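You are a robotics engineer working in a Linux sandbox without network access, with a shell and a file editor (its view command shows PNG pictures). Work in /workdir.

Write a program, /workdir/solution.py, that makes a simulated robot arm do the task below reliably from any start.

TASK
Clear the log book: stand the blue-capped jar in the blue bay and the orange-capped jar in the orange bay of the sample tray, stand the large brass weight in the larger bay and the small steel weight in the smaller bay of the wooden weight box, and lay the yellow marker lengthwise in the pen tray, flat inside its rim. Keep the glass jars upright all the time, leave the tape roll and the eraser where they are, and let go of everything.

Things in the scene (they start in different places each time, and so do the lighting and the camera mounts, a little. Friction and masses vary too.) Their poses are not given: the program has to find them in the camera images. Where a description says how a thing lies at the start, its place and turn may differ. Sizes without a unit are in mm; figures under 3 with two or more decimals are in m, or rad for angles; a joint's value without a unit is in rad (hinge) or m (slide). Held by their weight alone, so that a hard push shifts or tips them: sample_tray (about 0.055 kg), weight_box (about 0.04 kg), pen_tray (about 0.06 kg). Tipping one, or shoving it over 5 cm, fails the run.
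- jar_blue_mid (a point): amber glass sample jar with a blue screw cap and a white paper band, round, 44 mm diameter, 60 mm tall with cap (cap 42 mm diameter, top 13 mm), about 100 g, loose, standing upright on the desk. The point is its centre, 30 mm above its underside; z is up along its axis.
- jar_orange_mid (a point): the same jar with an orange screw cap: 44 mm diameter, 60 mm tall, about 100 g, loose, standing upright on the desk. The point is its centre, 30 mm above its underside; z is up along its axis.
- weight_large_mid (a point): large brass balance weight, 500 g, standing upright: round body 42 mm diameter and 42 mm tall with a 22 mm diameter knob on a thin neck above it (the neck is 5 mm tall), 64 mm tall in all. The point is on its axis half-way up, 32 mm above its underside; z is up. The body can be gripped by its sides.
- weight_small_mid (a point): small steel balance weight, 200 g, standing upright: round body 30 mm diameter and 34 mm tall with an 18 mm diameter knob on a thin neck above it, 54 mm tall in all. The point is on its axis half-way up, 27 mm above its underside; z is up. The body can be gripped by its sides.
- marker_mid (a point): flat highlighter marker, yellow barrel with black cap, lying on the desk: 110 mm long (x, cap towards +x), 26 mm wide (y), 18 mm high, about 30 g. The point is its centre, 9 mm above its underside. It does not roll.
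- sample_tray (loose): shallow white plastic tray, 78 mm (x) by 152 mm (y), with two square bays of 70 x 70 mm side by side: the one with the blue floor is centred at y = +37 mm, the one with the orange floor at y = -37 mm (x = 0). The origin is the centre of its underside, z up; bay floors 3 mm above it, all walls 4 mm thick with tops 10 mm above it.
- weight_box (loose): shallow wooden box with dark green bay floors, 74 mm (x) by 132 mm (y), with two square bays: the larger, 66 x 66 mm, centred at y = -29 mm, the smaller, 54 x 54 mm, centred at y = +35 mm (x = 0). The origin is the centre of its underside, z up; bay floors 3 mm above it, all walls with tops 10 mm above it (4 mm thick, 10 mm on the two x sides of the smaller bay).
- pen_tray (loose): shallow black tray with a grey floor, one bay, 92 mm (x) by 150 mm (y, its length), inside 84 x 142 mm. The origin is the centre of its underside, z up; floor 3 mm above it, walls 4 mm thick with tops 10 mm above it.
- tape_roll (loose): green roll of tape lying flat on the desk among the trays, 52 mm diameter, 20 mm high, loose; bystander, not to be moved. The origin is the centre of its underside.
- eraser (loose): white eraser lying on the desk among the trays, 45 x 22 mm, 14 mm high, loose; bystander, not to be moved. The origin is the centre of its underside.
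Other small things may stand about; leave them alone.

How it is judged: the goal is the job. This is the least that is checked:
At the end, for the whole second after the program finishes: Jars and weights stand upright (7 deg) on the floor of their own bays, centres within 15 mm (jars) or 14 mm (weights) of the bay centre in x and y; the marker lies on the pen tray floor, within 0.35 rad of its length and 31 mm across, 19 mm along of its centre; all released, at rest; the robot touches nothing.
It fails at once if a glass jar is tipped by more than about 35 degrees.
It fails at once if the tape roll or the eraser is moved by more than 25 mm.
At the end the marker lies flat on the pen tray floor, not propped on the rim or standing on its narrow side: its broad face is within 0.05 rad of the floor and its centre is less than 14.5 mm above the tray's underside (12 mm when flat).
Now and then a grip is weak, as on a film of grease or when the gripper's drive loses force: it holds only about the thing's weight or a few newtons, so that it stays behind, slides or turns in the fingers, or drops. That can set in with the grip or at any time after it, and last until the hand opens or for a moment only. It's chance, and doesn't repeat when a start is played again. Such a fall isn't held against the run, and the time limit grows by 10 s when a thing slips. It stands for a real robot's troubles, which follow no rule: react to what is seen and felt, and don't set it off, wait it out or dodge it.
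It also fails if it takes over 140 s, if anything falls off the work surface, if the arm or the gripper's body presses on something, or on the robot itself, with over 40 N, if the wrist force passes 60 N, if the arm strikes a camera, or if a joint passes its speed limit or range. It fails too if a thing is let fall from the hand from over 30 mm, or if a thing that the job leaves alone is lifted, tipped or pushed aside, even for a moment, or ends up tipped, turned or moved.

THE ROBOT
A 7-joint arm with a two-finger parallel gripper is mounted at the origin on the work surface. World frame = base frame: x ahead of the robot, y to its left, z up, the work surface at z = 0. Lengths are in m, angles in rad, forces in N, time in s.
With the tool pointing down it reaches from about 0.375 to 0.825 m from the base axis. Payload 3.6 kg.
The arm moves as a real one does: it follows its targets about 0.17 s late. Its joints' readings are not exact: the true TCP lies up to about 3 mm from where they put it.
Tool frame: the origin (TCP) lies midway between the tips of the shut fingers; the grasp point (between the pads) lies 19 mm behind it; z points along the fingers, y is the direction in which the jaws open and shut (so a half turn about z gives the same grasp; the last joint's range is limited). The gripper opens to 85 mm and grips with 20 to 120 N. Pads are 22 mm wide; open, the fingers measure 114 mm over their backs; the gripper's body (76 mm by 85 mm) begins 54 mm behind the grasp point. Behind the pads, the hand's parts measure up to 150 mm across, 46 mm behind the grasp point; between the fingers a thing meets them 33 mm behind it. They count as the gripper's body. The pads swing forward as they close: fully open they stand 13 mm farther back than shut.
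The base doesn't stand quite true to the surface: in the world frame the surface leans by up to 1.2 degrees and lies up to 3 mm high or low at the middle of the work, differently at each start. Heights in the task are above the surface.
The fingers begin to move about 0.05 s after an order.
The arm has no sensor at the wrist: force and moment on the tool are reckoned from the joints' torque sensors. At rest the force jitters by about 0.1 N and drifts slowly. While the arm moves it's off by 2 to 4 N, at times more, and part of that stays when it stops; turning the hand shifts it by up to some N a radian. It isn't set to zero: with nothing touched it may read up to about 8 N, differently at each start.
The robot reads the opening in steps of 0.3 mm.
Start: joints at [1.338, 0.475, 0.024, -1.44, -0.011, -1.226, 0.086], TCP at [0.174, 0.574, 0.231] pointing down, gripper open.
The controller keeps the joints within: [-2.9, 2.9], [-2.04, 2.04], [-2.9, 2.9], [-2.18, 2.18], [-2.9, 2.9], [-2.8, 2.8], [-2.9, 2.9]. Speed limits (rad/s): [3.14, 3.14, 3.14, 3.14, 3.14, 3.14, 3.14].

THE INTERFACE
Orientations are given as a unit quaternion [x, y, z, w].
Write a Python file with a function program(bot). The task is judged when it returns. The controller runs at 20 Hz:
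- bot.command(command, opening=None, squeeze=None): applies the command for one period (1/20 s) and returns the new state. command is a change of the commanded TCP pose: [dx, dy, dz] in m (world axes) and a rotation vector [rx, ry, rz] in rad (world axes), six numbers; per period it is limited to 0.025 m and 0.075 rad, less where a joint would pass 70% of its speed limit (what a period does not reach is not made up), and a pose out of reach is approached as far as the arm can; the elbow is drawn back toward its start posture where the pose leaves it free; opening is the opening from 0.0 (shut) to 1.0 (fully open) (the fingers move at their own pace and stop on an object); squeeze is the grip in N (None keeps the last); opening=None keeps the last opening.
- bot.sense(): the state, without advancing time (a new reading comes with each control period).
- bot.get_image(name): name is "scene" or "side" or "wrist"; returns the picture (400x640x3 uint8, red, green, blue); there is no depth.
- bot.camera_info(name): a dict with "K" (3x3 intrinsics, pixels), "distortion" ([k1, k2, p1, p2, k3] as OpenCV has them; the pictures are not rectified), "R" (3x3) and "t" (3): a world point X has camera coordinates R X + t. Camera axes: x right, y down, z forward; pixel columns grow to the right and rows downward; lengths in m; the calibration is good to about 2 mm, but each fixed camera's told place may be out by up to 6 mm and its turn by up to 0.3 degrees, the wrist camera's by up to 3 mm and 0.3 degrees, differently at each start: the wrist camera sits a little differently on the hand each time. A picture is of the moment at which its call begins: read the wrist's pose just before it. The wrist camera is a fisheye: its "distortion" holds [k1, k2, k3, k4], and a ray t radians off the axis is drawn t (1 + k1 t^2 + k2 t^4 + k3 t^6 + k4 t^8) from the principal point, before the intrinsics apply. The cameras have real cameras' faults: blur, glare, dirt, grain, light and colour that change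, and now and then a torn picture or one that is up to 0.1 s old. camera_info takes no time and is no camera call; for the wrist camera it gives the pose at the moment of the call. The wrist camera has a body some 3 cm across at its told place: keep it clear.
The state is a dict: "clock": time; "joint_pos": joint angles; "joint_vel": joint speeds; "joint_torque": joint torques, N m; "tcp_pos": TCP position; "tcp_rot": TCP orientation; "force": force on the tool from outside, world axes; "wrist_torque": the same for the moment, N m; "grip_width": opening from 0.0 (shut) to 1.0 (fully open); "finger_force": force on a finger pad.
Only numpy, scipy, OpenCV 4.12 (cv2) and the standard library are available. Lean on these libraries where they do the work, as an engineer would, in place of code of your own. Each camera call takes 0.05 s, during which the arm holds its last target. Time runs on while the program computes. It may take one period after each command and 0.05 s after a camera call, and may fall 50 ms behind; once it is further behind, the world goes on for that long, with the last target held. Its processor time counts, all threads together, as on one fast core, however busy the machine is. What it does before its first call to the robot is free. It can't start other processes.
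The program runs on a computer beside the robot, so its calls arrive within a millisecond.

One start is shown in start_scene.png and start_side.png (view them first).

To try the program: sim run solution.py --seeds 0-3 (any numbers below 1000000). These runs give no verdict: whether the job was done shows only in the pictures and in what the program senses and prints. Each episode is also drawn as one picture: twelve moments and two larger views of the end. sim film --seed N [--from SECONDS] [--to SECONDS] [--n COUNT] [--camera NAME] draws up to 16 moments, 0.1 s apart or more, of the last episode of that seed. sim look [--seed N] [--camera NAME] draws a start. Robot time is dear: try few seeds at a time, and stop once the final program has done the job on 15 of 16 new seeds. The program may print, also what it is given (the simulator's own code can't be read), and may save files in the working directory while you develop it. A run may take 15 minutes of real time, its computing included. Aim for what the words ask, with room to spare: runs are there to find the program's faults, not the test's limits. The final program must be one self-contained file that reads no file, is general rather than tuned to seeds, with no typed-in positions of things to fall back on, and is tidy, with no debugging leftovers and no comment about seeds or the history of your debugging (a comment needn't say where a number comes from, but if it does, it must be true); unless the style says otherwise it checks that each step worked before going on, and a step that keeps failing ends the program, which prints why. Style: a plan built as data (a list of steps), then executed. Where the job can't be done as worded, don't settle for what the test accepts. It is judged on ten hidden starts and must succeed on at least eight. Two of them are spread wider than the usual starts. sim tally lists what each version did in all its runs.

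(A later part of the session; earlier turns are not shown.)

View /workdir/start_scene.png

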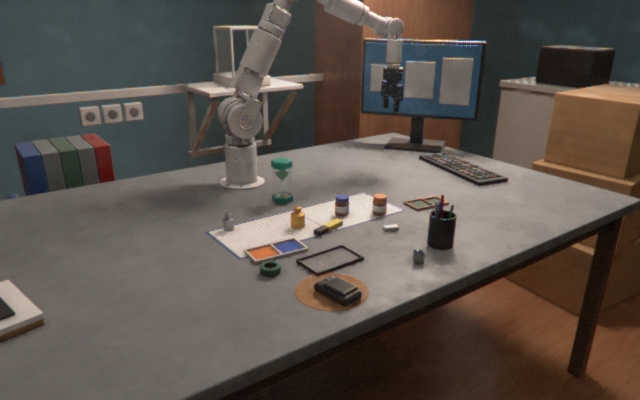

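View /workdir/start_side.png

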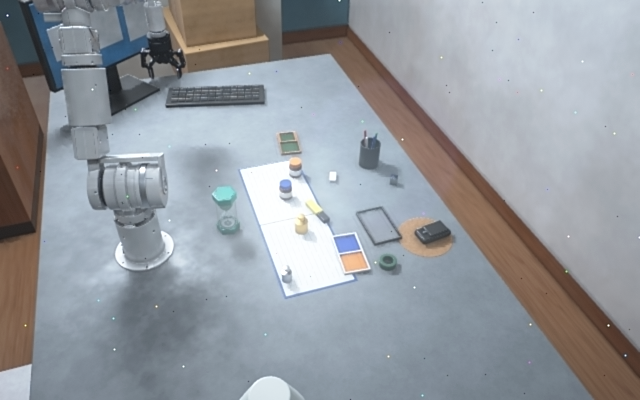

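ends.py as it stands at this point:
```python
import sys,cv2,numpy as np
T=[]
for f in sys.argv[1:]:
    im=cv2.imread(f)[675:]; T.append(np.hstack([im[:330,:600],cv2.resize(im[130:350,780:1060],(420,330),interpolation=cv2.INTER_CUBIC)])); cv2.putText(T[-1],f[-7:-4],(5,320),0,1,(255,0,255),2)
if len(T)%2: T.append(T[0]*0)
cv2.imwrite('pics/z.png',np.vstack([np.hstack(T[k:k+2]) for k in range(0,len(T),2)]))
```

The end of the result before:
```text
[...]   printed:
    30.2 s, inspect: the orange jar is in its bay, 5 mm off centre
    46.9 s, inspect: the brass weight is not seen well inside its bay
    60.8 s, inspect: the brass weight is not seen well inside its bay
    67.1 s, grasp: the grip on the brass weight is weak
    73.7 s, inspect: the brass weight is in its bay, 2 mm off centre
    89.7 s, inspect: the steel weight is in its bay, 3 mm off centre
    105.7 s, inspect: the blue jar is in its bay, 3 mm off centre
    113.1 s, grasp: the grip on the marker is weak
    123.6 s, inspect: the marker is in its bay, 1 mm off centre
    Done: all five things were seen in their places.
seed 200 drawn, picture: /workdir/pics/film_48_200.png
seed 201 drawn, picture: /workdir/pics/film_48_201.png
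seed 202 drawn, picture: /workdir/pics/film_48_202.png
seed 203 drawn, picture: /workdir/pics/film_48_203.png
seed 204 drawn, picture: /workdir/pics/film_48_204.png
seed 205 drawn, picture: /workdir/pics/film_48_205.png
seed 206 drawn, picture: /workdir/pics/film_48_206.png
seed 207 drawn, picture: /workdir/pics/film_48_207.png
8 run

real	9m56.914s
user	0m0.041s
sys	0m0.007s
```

```bash
cd /workdir && ls && python3 ends.py pics/film_48_20?.png; cat rec.txt; cat sh.py; grep -n "WEIGHT_SURE_IN_BAY" solution.py
```

View /workdir/pics/z.png

```bash
cd /workdir && sed -n 1,640p solution.py
```

```bash
cd /workdir && sed -n 640,1300p solution.py
```

```text
crop.py
ctl.py
data
dev.py
e1.py
e2.py
e3.py
e4.py
e5.py
e6.py
ed.py
edge.txt
ends.py
flt.py
gw.py
inj.txt
m.txt
mont.py
o.txt
pics
probe0.py
probe1.py
rec.txt
sh.py
solution.py
start_scene.png
start_side.png
t1.py
t10.py
t11.py
t12.py
t13.py
t2.py
t3.py
t4.py
t5.py
t6.py
t7.py
t8.py
t9.py
touch.txt
vis.py
work.py
z.py


_program = program
def program(bot):
    import pickle, os, time, traceback
    class Rec:
        def __init__(s): s.ims=[]; s.log=[]
        def sense(s): return bot.sense()
        def camera_info(s,n): return bot.camera_info(n)
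        def command(s,c,**k):
            r=bot.command(c,**k); s.log.append((r,np.array(c),k)); return r
        def get_image(s,n):
            st=bot.sense(); c=bot.camera_info(n); im=bot.get_image(n); s.ims.append((n,c,im,st)); return im
    r=Rec()
    try: _program(r)
    except Exception: print(traceback.format_exc())
    f=f'/workdir/data/r_{int(time.time())%100000}_{os.getpid()}.pkl'
    print('end',bot.sense()['clock'],f)
    r.ims=[(n,c,cv2.imencode('.jpg',im,[cv2.IMWRITE_JPEG_QUALITY,97,cv2.IMWRITE_JPEG_SAMPLING_FACTOR,cv2.IMWRITE_JPEG_SAMPLING_FACTOR_444])[1].ravel(),st) for n,c,im,st in r.ims]
    pickle.dump((r.ims,r.log),open(f,'wb'))
import pickle,sys,cv2,numpy as np
np.set_printoptions(precision=4,suppress=True,linewidth=200)
def load(f):
    ims,log=pickle.load(open(f,'rb'))
    return [(n,c,im if im.ndim==3 else cv2.imdecode(im,1),s) for n,c,im,s in ims],log
if __name__=='__main__':
    ims,log=load(sys.argv[1]); a,b=map(float,sys.argv[2:4])
    if len(sys.argv)>4:
      for s,c,k in log:
        if a<=s['clock']<=b: print('%.2f'%s['clock'],s['tcp_pos'],np.round(s['force'],1),'%.4f %.1f'%(s['grip_width']*.085,s['finger_force']),k or '')
    L=[o for o in ims if a<=o[3]['clock']<=b]
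    L=[L[int(i)] for i in np.linspace(0,len(L)-1,min(len(L),12))]
    T=[]
    for n,c,im,s in L:
        im=im[:,100:540].copy(); cv2.putText(im,'%.2f'%s['clock'],(5,20),0,.7,(255,0,255),2); T.append(im)
    while len(T)%4: T.append(T[0]*0)
    cv2.imwrite('pics/z.png',np.vstack([np.hstack(T[k:k+4]) for k in range(0,len(T),4)])[...,::-1])
582:WEIGHT_SURE_IN_BAY = 0.8
1155:        if quality < (WEIGHT_SURE_IN_BAY if name in WEIGHTS else SURE) or not world.in_bay(name, pose):
```

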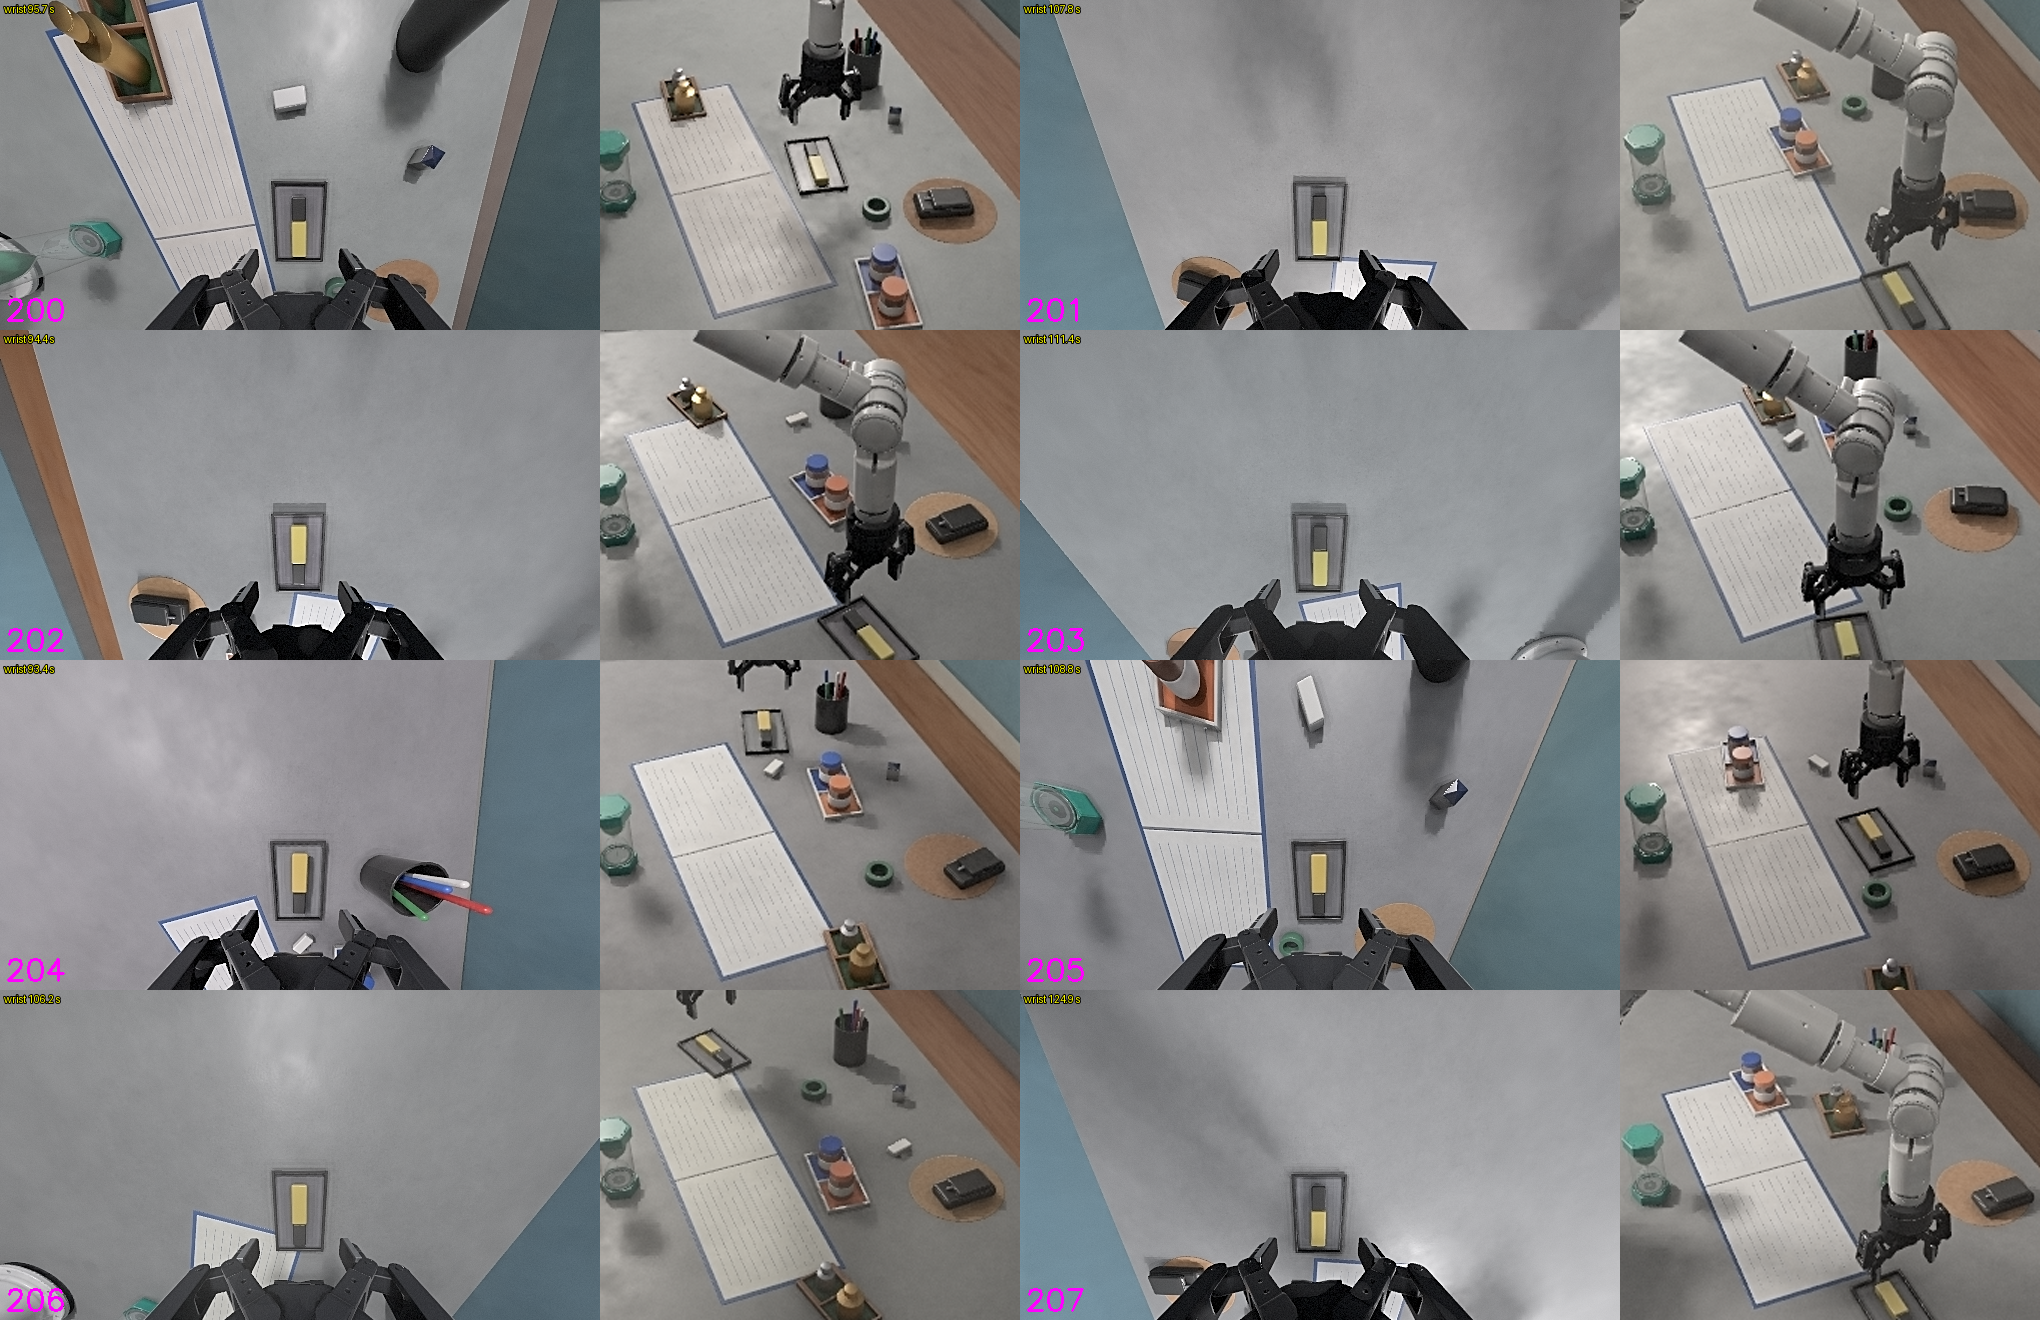

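```text
"""Clear the log book: jars into the sample tray, weights into the weight box, marker into the pen tray.

Things are found by fitting their known outlines to the edges in several pictures at once. After a
survey with the wrist camera, the plan (a list of steps) moves them one by one: sight, grasp, carry
low while the grip is felt and watched, set down by touch, inspect. A failed step has the thing put
down and tried again; repeated failure ends the program with the reason.

A pose is (x, y, z, yaw) in the world frame: of a thing's underside, or of the hand's TCP.
"""
import copy
import itertools
from collections import Counter, deque
from dataclasses import dataclass

import cv2
import numpy as np
from scipy import fft, ndimage, optimize, sparse
from scipy.sparse.csgraph import dijkstra
from scipy.spatial.transform import Rotation

cv2.setNumThreads(1)

FULL_GAP = 0.085        # between the open fingers

# ---------------------------------------------------------------- the things

# Pictures are held as (lightness, red - green, yellow - blue). An outline is
# tagged with the way these change from outside to inside; ANY takes any change.
BLUE = (0.0, -0.3, -0.8)
ORANGE = (0.0, 0.8, 0.45)
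YELLOW = (0.0, 0.0, 0.8)
BRASS = (0.0, 0.3, 1.0)
GREEN = (-0.25, -1.0, 0.0)
WOOD = (0.0, 1.0, 0.6)
DARK = (-0.6, 0.0, 0.0)
PALE = (0.6, 0.0, 0.0)
ANY = None


@dataclass(frozen=True)
class Drum:
    """An upright cylinder on a thing's axis; a `covered` one has its top hidden."""
    radius: float
    bottom: float
    top: float
    tint: tuple
    covered: bool = False


@dataclass(frozen=True)
class Slab:
    """A box in a thing's frame; a `hollow` one is seen from inside, like a bay."""
    centre: tuple
    size: tuple
    bottom: float
    top: float
    tint: tuple
    hollow: bool = False


def jar(tint):
    return (Drum(0.021, 0.047, 0.060, tint), Drum(0.022, 0.0, 0.047, ANY, covered=True))


SHAPES = {
    "weight box": (Slab((0, -0.029), (0.066, 0.066), 0.003, 0.010, GREEN, True),
                   Slab((0, 0.035), (0.054, 0.054), 0.003, 0.010, GREEN, True),
                   Slab((0, 0), (0.074, 0.132), 0.0, 0.010, WOOD)),
    "sample tray": (Slab((0, 0.037), (0.070, 0.070), 0.003, 0.010, BLUE, True),
                    Slab((0, -0.037), (0.070, 0.070), 0.003, 0.010, ORANGE, True)),
    "pen tray": (Slab((0, 0), (0.084, 0.142), 0.003, 0.010, PALE, True),
                 Slab((0, 0), (0.092, 0.150), 0.0, 0.010, DARK)),
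    "marker": (Slab((-0.0215, 0), (0.067, 0.026), 0.0, 0.018, YELLOW),
               Slab((0.033, 0), (0.042, 0.023), 0.001, 0.017, DARK)),
    "marker on edge": (Slab((-0.0215, 0), (0.067, 0.018), 0.0, 0.026, YELLOW),
                       Slab((0.033, 0), (0.042, 0.016), 0.0015, 0.0245, DARK)),
    "blue jar": jar(BLUE),
    "orange jar": jar(ORANGE),
    "brass weight": (Drum(0.021, 0.0, 0.042, BRASS), Drum(0.011, 0.047, 0.064, ANY)),
    "tape roll": (Drum(0.026, 0.0, 0.020, GREEN),),
    "steel weight": (Drum(0.015, 0.0, 0.034, ANY), Drum(0.009, 0.039, 0.054, ANY)),
    # In the box the weights' sides mirror the green floor, and only their top faces show.
    "brass weight top": (Drum(0.021, 0.042, 0.042, BRASS), Drum(0.011, 0.064, 0.064, ANY)),
    "steel weight top": (Drum(0.015, 0.034, 0.034, ANY), Drum(0.009, 0.054, 0.054, ANY)),
    "eraser": (Slab((0, 0), (0.045, 0.022), 0.0, 0.014, PALE),),
}


def is_round(name):
    return isinstance(SHAPES[name][0], Drum)


def height_of(name):
    return max(part.top for part in SHAPES[name])


def wrap(angle):
    return (angle + np.pi) % (2 * np.pi) - np.pi


def half_wrap(angle):
    return wrap(2 * angle) / 2


def turn(yaw, xy):
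    c, s = np.cos(yaw), np.sin(yaw)
    return np.stack([c * xy[..., 0] - s * xy[..., 1], s * xy[..., 0] + c * xy[..., 1]], -1)


def around(pose, reach, step):
    """Copies of a pose on a square lattice about it."""
    span = np.arange(-reach, reach + step / 2, step)
    return pose + np.array([(x, y, 0, 0) for x in span for y in span])


def distance_to(name, pose, xy):
    """Horizontal distance from points to a thing's footprint (negative inside)."""
    local = turn(-pose[3], xy - pose[:2])
    if is_round(name):
        return np.linalg.norm(local, axis=-1) - max(part.radius for part in SHAPES[name])
    return np.min([(np.abs(local - part.centre) - np.divide(part.size, 2)).max(-1)
                   for part in SHAPES[name]], axis=0)


def pad_setback(gap):
    """How far the pad tips stand behind the TCP at a given opening."""
    return 0.013 * (max(gap, 0.0) / FULL_GAP) ** 2.5


# -------------------------------------------------------------------- vision

class View:
    """One picture with its camera model and the pixels that can be trusted."""

    def __init__(self, camera, info, image, state, margin=9):
        self.wrist = camera == "wrist"
        self.K, self.R, self.t = (np.array(info[k], np.float32) for k in "KRt")
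        self.dist = np.asarray(info["distortion"], np.float32)
        self.eye = -self.R.T @ self.t
        rgb = cv2.GaussianBlur(image, (0, 0), 1.2 if self.wrist else 0.7).astype(np.float32)
        level = np.median(rgb[100:240:4, 200:440:4].reshape(-1, 3), axis=0)
        mix = np.float32([[1 / 3, 1 / 3, 1 / 3], [1, -1, 0], [0.5, 0.5, -1]])
        self.colours = cv2.transform(rgb, mix / (level + 8))
        gain = 0.5 if self.wrist else 0.25
        self.slopes = [cv2.Sobel(self.colours, -1, *order, scale=gain) for order in ((1, 0), (0, 1))]
        self.free = np.ones(image.shape[:2], np.uint8)
        self.tinted = {}
        if self.wrist:
            self._hide_hand(state, margin)

    def _hide_hand(self, state, margin):
        """Mask the gripper; each part is given by its corners in one quarter of the tool frame."""
        gap = FULL_GAP * state["grip_width"]
        tip, half = -pad_setback(gap), gap / 2
        pad = [(0.011, half, tip), (0.011, half + 0.008, tip),
               (0.011, half, tip - 0.036), (0.011, half + 0.014, tip - 0.036)]
        knuckle = [(0.014, half, tip - 0.042), (0.014, half + 0.030, tip - 0.045),
                   (0.014, half + 0.024, -0.105), (0.014, 0.030, -0.105)]
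        link = [(0.018, half, tip - 0.042), (0.018, half + 0.008, tip - 0.045),
                (0.018, 0.008, -0.095), (0.018, 0.020, -0.105)]
        palm = [(0.010, 0.035, -0.070), (0.010, 0.0, -0.070), (0.036, 0.040, -0.13), (0.036, 0.0, -0.13)]
        hand = Rotation.from_quat(state["tcp_rot"])
        for part, side in itertools.product((pad, knuckle, link, palm), (1, -1)):
            corners = np.vstack([np.multiply(part, (1, side, 1)), np.multiply(part, (-1, side, 1))])
            self.hide(hand.apply(corners) + state["tcp_pos"], margin)

    def hide(self, points, margin):
        """Distrust the pixels behind a convex body, and `margin` pixels round it."""
        hull = cv2.convexHull(np.int32(self.project(points)).reshape(-1, 2))
        cv2.fillConvexPoly(self.free, hull, 0)
        cv2.polylines(self.free, [hull], True, 0, 2 * margin)

    def project(self, points):
        p = self.R @ np.asarray(points, np.float32).reshape(-1, 3).T + self.t[:, None]
        r = np.sqrt(p[0] ** 2 + p[1] ** 2) + 1e-9
        if self.wrist:
            a = np.minimum(np.arctan2(r, p[2]), 1.6)
            scale = a * (1 + a * a * (self.dist[0] + a * a * self.dist[1])) / r
        else:
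            scale = (1 + self.dist[0] * (r / p[2]) ** 2) / p[2]
        pixels = np.stack([self.K[0, 0] * p[0] * scale + self.K[0, 2],
                           self.K[1, 1] * p[1] * scale + self.K[1, 2]], -1)
        return pixels.reshape(np.shape(points)[:-1] + (2,))

    def seen(self, pixels):
        return cv2.remap(self.free, pixels, None, cv2.INTER_NEAREST) > 0

    def slope(self, pixels, tint):
        """Gradient (along columns, along rows) of a tint, or of lightness for ANY."""
        if tint not in self.tinted:
            self.tinted[tint] = cv2.merge([cv2.transform(s, np.float32([tint or (1, 0, 0)])) for s in self.slopes])
        values = cv2.remap(self.tinted[tint], pixels, None, cv2.INTER_LINEAR)
        return values[..., 0], values[..., 1]

    def merit(self, xy):
        """How much a look at a place counts: shallow wrist looks catch the glare."""
        if not self.wrist:
            return np.full(xy.shape[:-1], 0.5)
        return 1 / (1 + ((xy - self.eye[:2]) ** 2).sum(-1) / self.eye[2] ** 2) ** 2


def outline(part, poses, eye):
    """Points (pose, point, xyz) once round a part as seen from `eye`, and which of their links show."""
    to_eye = eye[:2] - poses[:, :2]
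    if isinstance(part, Drum):
        spread = np.arccos(np.minimum(part.radius / (np.hypot(*to_eye.T) + 1e-9), 1))[:, None]
        near = spread * np.linspace(-1, 1, 7)
        far = np.pi + (np.pi - spread) * np.linspace(-1, 1, 11)
        angle = np.hstack([near, spread, far, -spread, -spread]) + np.arctan2(to_eye[:, 1:], to_eye[:, :1])
        xy = part.radius * np.stack([np.cos(angle), np.sin(angle)], -1)
        rise = np.r_[np.zeros(7), 0.5, np.ones(11), 0.5, 0]
        shown = np.ones(20)
        shown[8:18] = not part.covered
    else:
        corners = part.centre + np.array([(1, -1), (1, 1), (-1, 1), (-1, -1), (1, -1)]) * np.divide(part.size, 2)
        local = np.linspace(corners[:-1], corners[1:], 6, axis=1).reshape(-1, 2)
        normals = np.repeat([(1, 0), (0, 1), (-1, 0), (0, -1)], 6, axis=0)
        facing = ((turn(-poses[:, 3], to_eye)[:, None] - local) * normals).sum(-1) > 0
        rise = facing == part.hollow
        xy = turn(poses[:, 3:], local[None])
        shown = np.arange(23) % 6 < 5
    z = poses[:, 2:3] + part.bottom + rise * (part.top - part.bottom)
    return np.dstack([poses[:, None, :2] + xy, z]), shown


def evidence(name, poses, view, painted_for=None):
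    """Edge strength summed along the outline at each pose, and the outline's visible length.
    With `painted_for`, the outline is that of a flat mark which looks like the thing in that other view."""
    total, length = 0.0, 0.0
    eye = (painted_for or view).eye
    for part in SHAPES[name]:
        points, shown = outline(part, poses, eye)
        if painted_for:
            points = eye + (points - eye) * ((eye[2] - poses[:, 2:3]) / (eye[2] - points[..., 2]))[..., None]
        pixels = view.project(points)
        link = np.diff(pixels, axis=1)
        middle = pixels[:, :-1] + link / 2
        size = np.sqrt(link[..., 0] ** 2 + link[..., 1] ** 2) + 1e-6
        du, dv = view.slope(middle, part.tint)
        steepness = np.sqrt(du * du + dv * dv) + 1e-6
        inward = (du * link[..., 1] - dv * link[..., 0]) / (size * steepness)
        fit = 2 * inward ** 2 - 1 if part.tint is ANY else inward * inward * inward
        weight = size * shown * view.seen(middle)
        total = total + (np.log1p(steepness / 0.04) * fit * weight).sum(1)
        length = length + weight.sum(1)
    merit = view.merit(poses[:, :2])
    return total * merit, length * merit


def score(name, poses, views):
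    """Mean edge strength over all views, for each pose (x, y, z of the underside, yaw)."""
    total, length = np.sum([evidence(name, np.atleast_2d(poses), view) for view in views], axis=0)
    return total / (length + 30)


def relief(name, poses, views):
    """By how much a standing thing explains the views better than a flat mark, such as a shadow, does."""
    poses = np.atleast_2d(poses)
    total, length = np.sum([evidence(name, poses, *pair) for pair in itertools.permutations(views, 2)], axis=0)
    return score(name, poses, views) - total / (length + 30)


def refine(name, poses, views, step, rounds, free_z=False):
    """Climb the score from each of several poses with shrinking steps."""
    poses = np.array(poses, float, ndmin=2)
    moves = np.array(list(itertools.product((0, -1, 1), (0, -1, 1), (0, -1.5, 1.5) if free_z else (0,),
                                            (0,) if is_round(name) else (0, -20, 20))))
    for _ in range(rounds):
        trials = poses[:, None] + step * moves
        scores = score(name, trials.reshape(-1, 4), views).reshape(len(poses), -1)
        poses = trials[np.arange(len(poses)), scores.argmax(1)]
        step *= 0.65
    return poses, scores.max(1)


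def register(view, poses):
    """Shift a fixed camera's picture so that the things already found fall on their outlines."""
    centre = view.K[:2, 2].copy()
    for step in (3.0, 2.0, 1.0, 0.5):
        trials, totals = centre + step * np.array(list(itertools.product((-1, 0, 1), repeat=2))), []
        for trial in trials:
            view.K[:2, 2] = trial
            totals.append(sum(score(name, pose, [view])[0] for name, pose in poses.items()))
        centre = trials[np.argmax(totals)]
    view.K[:2, 2] = centre


CELL = 0.004
GRID = np.stack(np.meshgrid(np.arange(0.16, 0.928, CELL), np.arange(-0.64, 0.64, CELL), indexing="ij"), -1)
LOW_CLUTTER, TALL_CLUTTER = 0.05, 0.18      # heights taken for unknown bystanders
MIDDLE = np.array([0.55, 0.0])
IN_REACH = ((np.abs(np.linalg.norm(GRID, axis=-1) - 0.57) < 0.245)
            & (GRID[..., 0] > 0.25) & (np.abs(GRID[..., 1]) < 0.56))


def grid_pixels(view, height):
    return view.project(np.dstack([GRID, np.full(GRID.shape[:2], height)]))


def mosaic(views, height):
    """The pictures merged on a level plane, and the cells that they cover."""
    total, weights = 0.0, 1e-9
    for view in views:
        pixels = grid_pixels(view, height)
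        weight = view.seen(pixels) * view.merit(GRID) ** 3
        total = total + cv2.remap(view.colours, pixels, None, cv2.INTER_LINEAR) * weight[..., None]
        weights = weights + weight
    covered = weights > 1e-6
    nearest = ndimage.distance_transform_edt(~covered, return_distances=False, return_indices=True)
    return np.float32(total / weights[..., None])[tuple(nearest)], covered


def plan_pattern(parts, yaw):
    """What the rims of some parts look like from above, as a filter for the mosaic."""
    span = np.arange(-24, 25) * CELL
    local = turn(-yaw, np.stack(np.meshgrid(span, span, indexing="ij"), -1))
    pattern = 0.0
    for part in parts:
        if isinstance(part, Drum):
            outside = np.linalg.norm(local, axis=-1) - part.radius
        else:
            outside = (np.abs(local - part.centre) - np.divide(part.size, 2)).max(-1)
        ridge = np.exp(-0.5 * (outside / 0.005) ** 2) * outside
        inner, outer = np.maximum(-ridge, 0), np.maximum(ridge, 0)
        pattern = pattern + (inner / inner.sum() - outer / outer.sum())[..., None] * part.tint
    return np.float32(pattern)


def candidates(name, views, allowed, count):
    """Likely poses of a thing: the peaks of its plan pattern matched against the mosaic."""
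    parts = SHAPES[name][:1] if is_round(name) else SHAPES[name]
    colours, seen = mosaic(views, parts[0].top)
    yaws = [0.0] if is_round(name) else np.arange(0, 2 * np.pi, np.pi / 14)
    spectrum = fft.rfft2(colours, axes=(0, 1))
    responses = [fft.irfft2((spectrum * fft.rfft2(plan_pattern(parts, yaw), seen.shape, (0, 1)).conj()).sum(-1))
                 for yaw in yaws]
    responses = np.roll(responses, (24, 24), (1, 2))
    response = responses.max(0)
    peaks = best_peaks(response * (allowed & ndimage.binary_erosion(seen, iterations=4)), count)
    return np.c_[GRID[peaks], np.zeros(len(peaks[0])), np.take(yaws, responses.argmax(0)[peaks])]


def best_peaks(response, count):
    peaks = np.argwhere((response == ndimage.maximum_filter(response, 7)) & (response > 0))
    return tuple(peaks[np.argsort(-response[tuple(peaks.T)])[:count]].T)


def without_things(views, poses, margin=4):
    """Copies of views in which the things at the given poses are not trusted."""
    masked = [copy.copy(view) for view in views]
    for view in masked:
        view.free = view.free.copy()
        for name, pose in poses.items():
            corners = [outline(part, pose[None], view.eye)[0][0] for part in SHAPES[name]]
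            view.hide(np.vstack(corners), margin if view.wrist else 1)
    return masked


def desk_slope(views):
    """The slope (along x, along y) of the plane on which flat marks line up from view to view."""
    places = np.stack(np.meshgrid(np.arange(0.30, 0.86, 0.002), np.arange(-0.5, 0.5, 0.002), indexing="ij"), -1)
    heights = np.linspace(-0.02, 0.02, 17)
    lights = [view.colours[..., 0].copy() for view in views]
    agreement = []
    for height in heights:
        edges = []
        for view, light in zip(views, lights):
            pixels = view.project(np.dstack([places, np.full(places.shape[:2], height)]))
            edge = cv2.Sobel(cv2.GaussianBlur(cv2.remap(light, pixels, None, cv2.INTER_LINEAR), (0, 0), 1.2), -1, 1, 0)
            edges.append(edge / np.sqrt(cv2.blur(edge * edge, (9, 9)) + 0.04 ** 2) * view.seen(pixels))
        match = sum(a * b for skip in (1, 2) for a, b in zip(edges, edges[skip:]))
        agreement.append(cv2.resize(match, None, fx=0.05, fy=0.05, interpolation=cv2.INTER_AREA))
    patches = cv2.resize(places, None, fx=0.05, fy=0.05, interpolation=cv2.INTER_AREA) - MIDDLE
    spline = ndimage.spline_filter(np.array(agreement), mode="nearest")

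    def misfit(plane):
        layer = (plane[0] + patches @ plane[1:] - heights[0]) / (heights[1] - heights[0])
        cells = [layer, *np.indices(layer.shape)]
        return -ndimage.map_coordinates(spline, cells, prefilter=False, mode="nearest").sum()

    best = optimize.brute(misfit, [(-0.006, 0.006), (-0.021, 0.021), (-0.021, 0.021)], Ns=7, finish=None)
    simplex = best + np.vstack([np.zeros(3), np.diag([0.001, 0.003, 0.003])])
    fitted = optimize.minimize(misfit, best, method="Nelder-Mead", options={"initial_simplex": simplex})
    return np.clip(fitted.x[1:], -0.022, 0.022)


def clutter_heights(views):
    """A height for each grid cell where, by nearly all views, something dark or green stands."""
    dark, green = [], []
    for view in views:
        light, red, _ = cv2.split(view.colours)
        dark.append(np.uint8(light < 0.5))
        green.append(np.uint8(-red > 0.1 * light + 0.03))
    either = [cv2.morphologyEx(a | b, cv2.MORPH_CLOSE, np.ones((5, 5), np.uint8)) for a, b in zip(dark, green)]

    def occupied(marks, heights, least_votes, least_size):
        cells = np.zeros(GRID.shape[:2], bool)
        for height in heights:
            votes, looks = 0, 0
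            for view, mark in zip(views, marks):
                pixels = grid_pixels(view, height)
                seen = view.seen(pixels)
                votes, looks = votes + seen * cv2.remap(mark, pixels, None, cv2.INTER_NEAREST), looks + seen
            cells |= ndimage.binary_opening((votes >= least_votes) & (votes >= looks - 1), iterations=least_size)
        return ndimage.binary_dilation(cells, iterations=2)

    return np.maximum(occupied(dark, (0.015, 0.025), 3, 1) * LOW_CLUTTER,
                      occupied(either, np.arange(0.075, 0.15, 0.01), 4, 3) * TALL_CLUTTER)


class GripWatch:
    """Tells whether a held thing still sits as gripped, by matching pictures with those taken before."""

    SAGS = np.arange(0.0, 0.031, 0.003)

    def __init__(self, name, pose, view):
        span = np.arange(-0.07, 0.07, 0.0012)
        sheet = np.stack(np.meshgrid(span, span[35:-35], indexing="ij"), -1)
        sheet = turn(np.arctan2(*(view.eye - pose[:3])[1::-1]), sheet) + pose[:2]
        height = pose[2] + 0.75 * height_of(name)
        self.pixels = [view.project(np.dstack([sheet, np.full(sheet.shape[:2], height - sag)])) for sag in self.SAGS]
        on_thing = view.seen(self.pixels[0]) & ~without_things([view], {name: pose}, 2)[0].seen(self.pixels[0])
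        self.masks = [on_thing & view.seen(pixels) for pixels in self.pixels]
        self.model, self.likeness = self._detail(view)[0], 1.0

    def _detail(self, view):
        fine = view.colours - cv2.GaussianBlur(view.colours, (0, 0), 4)
        fine /= np.sqrt(cv2.GaussianBlur((fine * fine).sum(-1), (0, 0), 4) + 0.03 ** 2)[..., None]
        return [cv2.remap(fine, pixels, None, cv2.INTER_LINEAR) for pixels in self.pixels]

    def in_place(self, view):
        """False if the picture fits better with the thing slid down, or has suddenly lost its likeness."""
        patches = self._detail(view)
        matches = np.array([np.corrcoef(self.model[mask].ravel(), patch[mask].ravel())[0, 1]
                            for patch, mask in zip(patches, self.masks)])
        likeness = matches[:2].max()
        if matches.max() > likeness + 0.15 or likeness < max(0.2, self.likeness - 0.4):
            return False
        if matches.argmax() == 0:
            self.model += 0.2 * (patches[0] - self.model)
        self.likeness = likeness
        return True


# ----------------------------------------------------------------------- arm

PERIOD = 0.05
LAG = 4                 # periods by which the arm trails its target


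class StepFailed(Exception):
    """A step did not have the effect it should have had."""


def pointing_down(yaw, lean=0.0):
    return Rotation.from_euler("xz", [np.pi + lean, yaw])


class Arm:
    """Smooth moves of the downward-pointing hand through poses (x, y, z, yaw)."""

    def __init__(self, bot):
        self.bot = bot
        self.state = bot.sense()
        self.sent_pos = np.array(self.state["tcp_pos"])
        self.sent_rot = Rotation.from_quat(self.state["tcp_rot"])
        self.goal = self.pose
        self.lean = 0.0         # of the hand, sideways about its x axis
        self.trail = deque([self.goal] * LAG, LAG)

    @property
    def pose(self):
        x_axis = Rotation.from_quat(self.state["tcp_rot"]).apply([1, 0, 0])
        bearing = np.arctan2(*self.state["tcp_pos"][1::-1])
        return np.r_[self.state["tcp_pos"], bearing + wrap(np.arctan2(x_axis[1], x_axis[0]) - bearing)]

    @property
    def gap(self):
        return self.state["grip_width"] * FULL_GAP

    def aim(self, goal, trim=(0, 0, 0), **grip):
        """One period towards a pose; on the axes in `trim` the arm's standing error is worked off."""
        self.sent_pos += 0.12 * np.multiply(trim, self.state["tcp_pos"] - self.trail[0][:3])
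        shift = goal[:3] - self.sent_pos
        spin = (pointing_down(goal[3], self.lean) * self.sent_rot.inv()).as_rotvec()
        shift *= min(1, 0.024 / (np.linalg.norm(shift) + 1e-9))
        spin *= min(1, 0.072 / (np.linalg.norm(spin) + 1e-9))
        self.state = self.bot.command(np.r_[shift, spin], **grip)
        self.sent_pos += shift
        self.sent_rot = Rotation.from_rotvec(spin) * self.sent_rot
        self.goal = np.array(goal)
        self.trail.append(self.goal)

    def route(self, poses, speed, turn_rate=1.1):
        """One pose per period from the present goal through `poses` (a speed for all legs or for each)."""
        poses = np.vstack([self.goal, poses])
        legs = np.diff(poses, axis=0)
        seconds = np.maximum(np.linalg.norm(legs[:, :3], axis=1) / speed, np.abs(legs[:, 3]) / turn_rate)
        times = np.r_[0, np.cumsum(seconds + 1e-6)]
        ticks = np.arange(-8, times[-1] / PERIOD + 9) * PERIOD
        ease = np.hanning(11)[1:-1]
        return np.stack([np.convolve(np.interp(ticks, times, axis), ease / ease.sum(), "valid")
                         for axis in poses.T], 1)[1:]

    def move(self, poses, speed=0.35):
        for goal in self.route(poses, speed):
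            self.aim(goal)

    def settle(self, periods=8):
        """Let the arm come to rest, for longer if it has to work off an error first."""
        for count in range(1, 45):
            twist = Rotation.from_quat(self.state["tcp_rot"]) * pointing_down(self.goal[3], self.lean).inv()
            if count > LAG + 1:
                self.sent_rot = twist ** 0.12 * self.sent_rot
            self.aim(self.goal, trim=(count > LAG + 1,) * 3)
            miss = np.linalg.norm(self.pose[:3] - self.goal[:3])
            if count >= periods and miss < 0.007 and twist.magnitude() < 0.03:
                return
        if miss > 0.02:
            raise StepFailed(f"the hand cannot reach {np.round(self.goal[:3], 3)}")

    def lower(self, z, speed, limit):
        """Go straight down to z; stop and return True if something pushes back with `limit` newtons."""
        forces = deque([self.state["force"][2]] * 12, 12)
        route = self.route([*self.goal[:2], z, self.goal[3]], speed)
        for goal in np.vstack([route, route[[-1] * LAG]]):
            self.aim(goal, trim=(1, 1, 0))
            if self.state["force"][2] - np.median(list(forces)[:8]) > limit:
                self.aim(np.r_[goal[:2], self.pose[2], goal[3]])
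                return True
            forces.append(self.state["force"][2])
        return False

    def halt(self):
        """Stop as short as the arm can."""
        here = self.pose
        self.aim(here + 0.3 * (self.goal - here))
        for _ in range(LAG):
            self.aim(self.goal)

    def rise(self, z, speed=0.2):
        if z > self.goal[2]:
            self.move([*self.goal[:2], z, self.goal[3]], speed)

    def lean_to(self, lean):
        """Turn the hand sideways about the TCP, slowly: the whole arm has to swing for it."""
        if lean != self.lean:
            start = self.lean
            for phase in np.linspace(0, np.pi, int(55 * abs(lean - start)) + 4):
                self.lean = lean + (start - lean) * (1 + np.cos(phase)) / 2
                self.aim(self.goal)
            self.settle()

    def set_gap(self, gap, squeeze=None, wait=True):
        """Order an opening and, if asked, wait until the fingers have stopped."""
        self.aim(self.goal, opening=min(gap / FULL_GAP, 1.0), squeeze=squeeze)
        gaps = []
        while wait and len(gaps) < 50 and (len(gaps) < 6 or np.ptp(gaps[-4:]) > 0.0004):
            self.aim(self.goal)
            gaps.append(self.gap)

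    def close(self, width, squeeze):
        """Close gently on a thing of a known width, then squeeze."""
        for gap in np.arange(self.gap, width - 0.008, -0.003):
            self.set_gap(gap, 20, wait=False)
        self.set_gap(0.0, squeeze)

    def look(self, camera="wrist", frames=1, margin=9):
        state, info = self.bot.sense(), self.bot.camera_info(camera)
        images = [self.bot.get_image(camera) for _ in range(frames)]
        self.state = self.bot.sense()
        image = images[0] if frames == 1 else np.uint8(np.median(images, axis=0))
        return View(camera, info, image, state, margin)


# --------------------------------------------------------------------- world

SURE = 0.45             # least outline score at which a thing counts as seen
STEEL = "steel weight"  # grey like the desk and the shadows, so it is searched for in its own way
STEEL_SURE = 0.3
WEIGHTS = ("brass weight", STEEL)
WEIGHT_SURE_IN_BAY = 0.8
FLOOR = 0.003           # bay floors over the desk
RIM = 0.010             # tray walls over the desk
TRAYS = ("weight box", "sample tray", "pen tray")


class World:
    """What the cameras have told so far: the desk's plane, the clutter and the poses of things."""

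    def __init__(self, wrist_views, fixed_views):
        self.poses, self.qualities, self.plane = {}, {}, np.zeros(3)
        for name in (*TRAYS, "marker", "blue jar", "orange jar", "brass weight", "tape roll"):
            self._find(name, wrist_views)
        self._level(wrist_views)
        for view in fixed_views:
            register(view, self.poses)
        groups = [without_things(views, self.poses) for views in (wrist_views, fixed_views[:1], fixed_views[1:])]
        self.clutter = clutter_heights(sum(groups, []))
        self.steel_guesses = self._guess_steel(groups)
        self.poses[STEEL] = self.steel_guesses[0][1]
        self._find("eraser", wrist_views, 0.035)

    def desk(self, xy):
        return self.plane[0] + (np.asarray(xy)[..., :2] - MIDDLE) @ self.plane[1:]

    def _level(self, views):
        """The desk's slope from its markings, and its height from the things that stand on it."""
        self.plane[1:] = desk_slope(without_things(views, self.poses, 7))
        self.poses = {name: self.fit(name, pose, views)[0] for name, pose in self.poses.items()}
        free = [refine(name, pose, views, 0.002, 6, free_z=True)[0][0] for name, pose in self.poses.items()]
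        self.plane[0] = np.mean([pose[2] - self.desk(pose) for pose in free])
        self.poses = {name: self.fit(name, pose, views, step=0.001)[0] for name, pose in self.poses.items()}

    def fit(self, name, seeds, views, lift=0.0, step=0.003):
        """Best pose near the seeds for a thing standing `lift` above the desk, and its score."""
        seeds = np.array(seeds, float, ndmin=2)
        seeds[:, 2] = self.desk(seeds) + lift
        poses, scores = refine(name, seeds, views, step, 6)
        return poses[scores.argmax()], scores.max()

    def support(self, xy):
        """Height over the desk of what a thing would stand on at a place."""
        return FLOOR * any(distance_to(tray, self.poses[tray], xy[:2]) < 0 for tray in TRAYS)

    def others(self, name):
        """The poses of all loose things but one."""
        return {other: pose for other, pose in self.poses.items() if other not in (name, *TRAYS)}

    def relocate(self, name, views, reach=0.0):
        """A thing's pose and score at its last known place, or, after a mishap, within `reach` of it."""
        last = self.poses[name]
        boxed = name in WEIGHTS and distance_to("weight box", self.poses["weight box"], last[:2]) < 0
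        shape = f"{name} top" if boxed else name
        seeds = around(last, 0.008, 0.008)
        if reach:
            yaws, step = ([0.0], 0.004) if is_round(name) else (np.arange(-1.0, 1.01, 0.2), 0.007)
            trials = np.vstack([around(last + (0, 0, 0, yaw), reach, step) for yaw in yaws])
            room = np.min([distance_to(*other, trials[:, :2]) for other in self.others(name).items()], axis=0)
            trials = np.vstack([last, trials[room > 0.008]])
```

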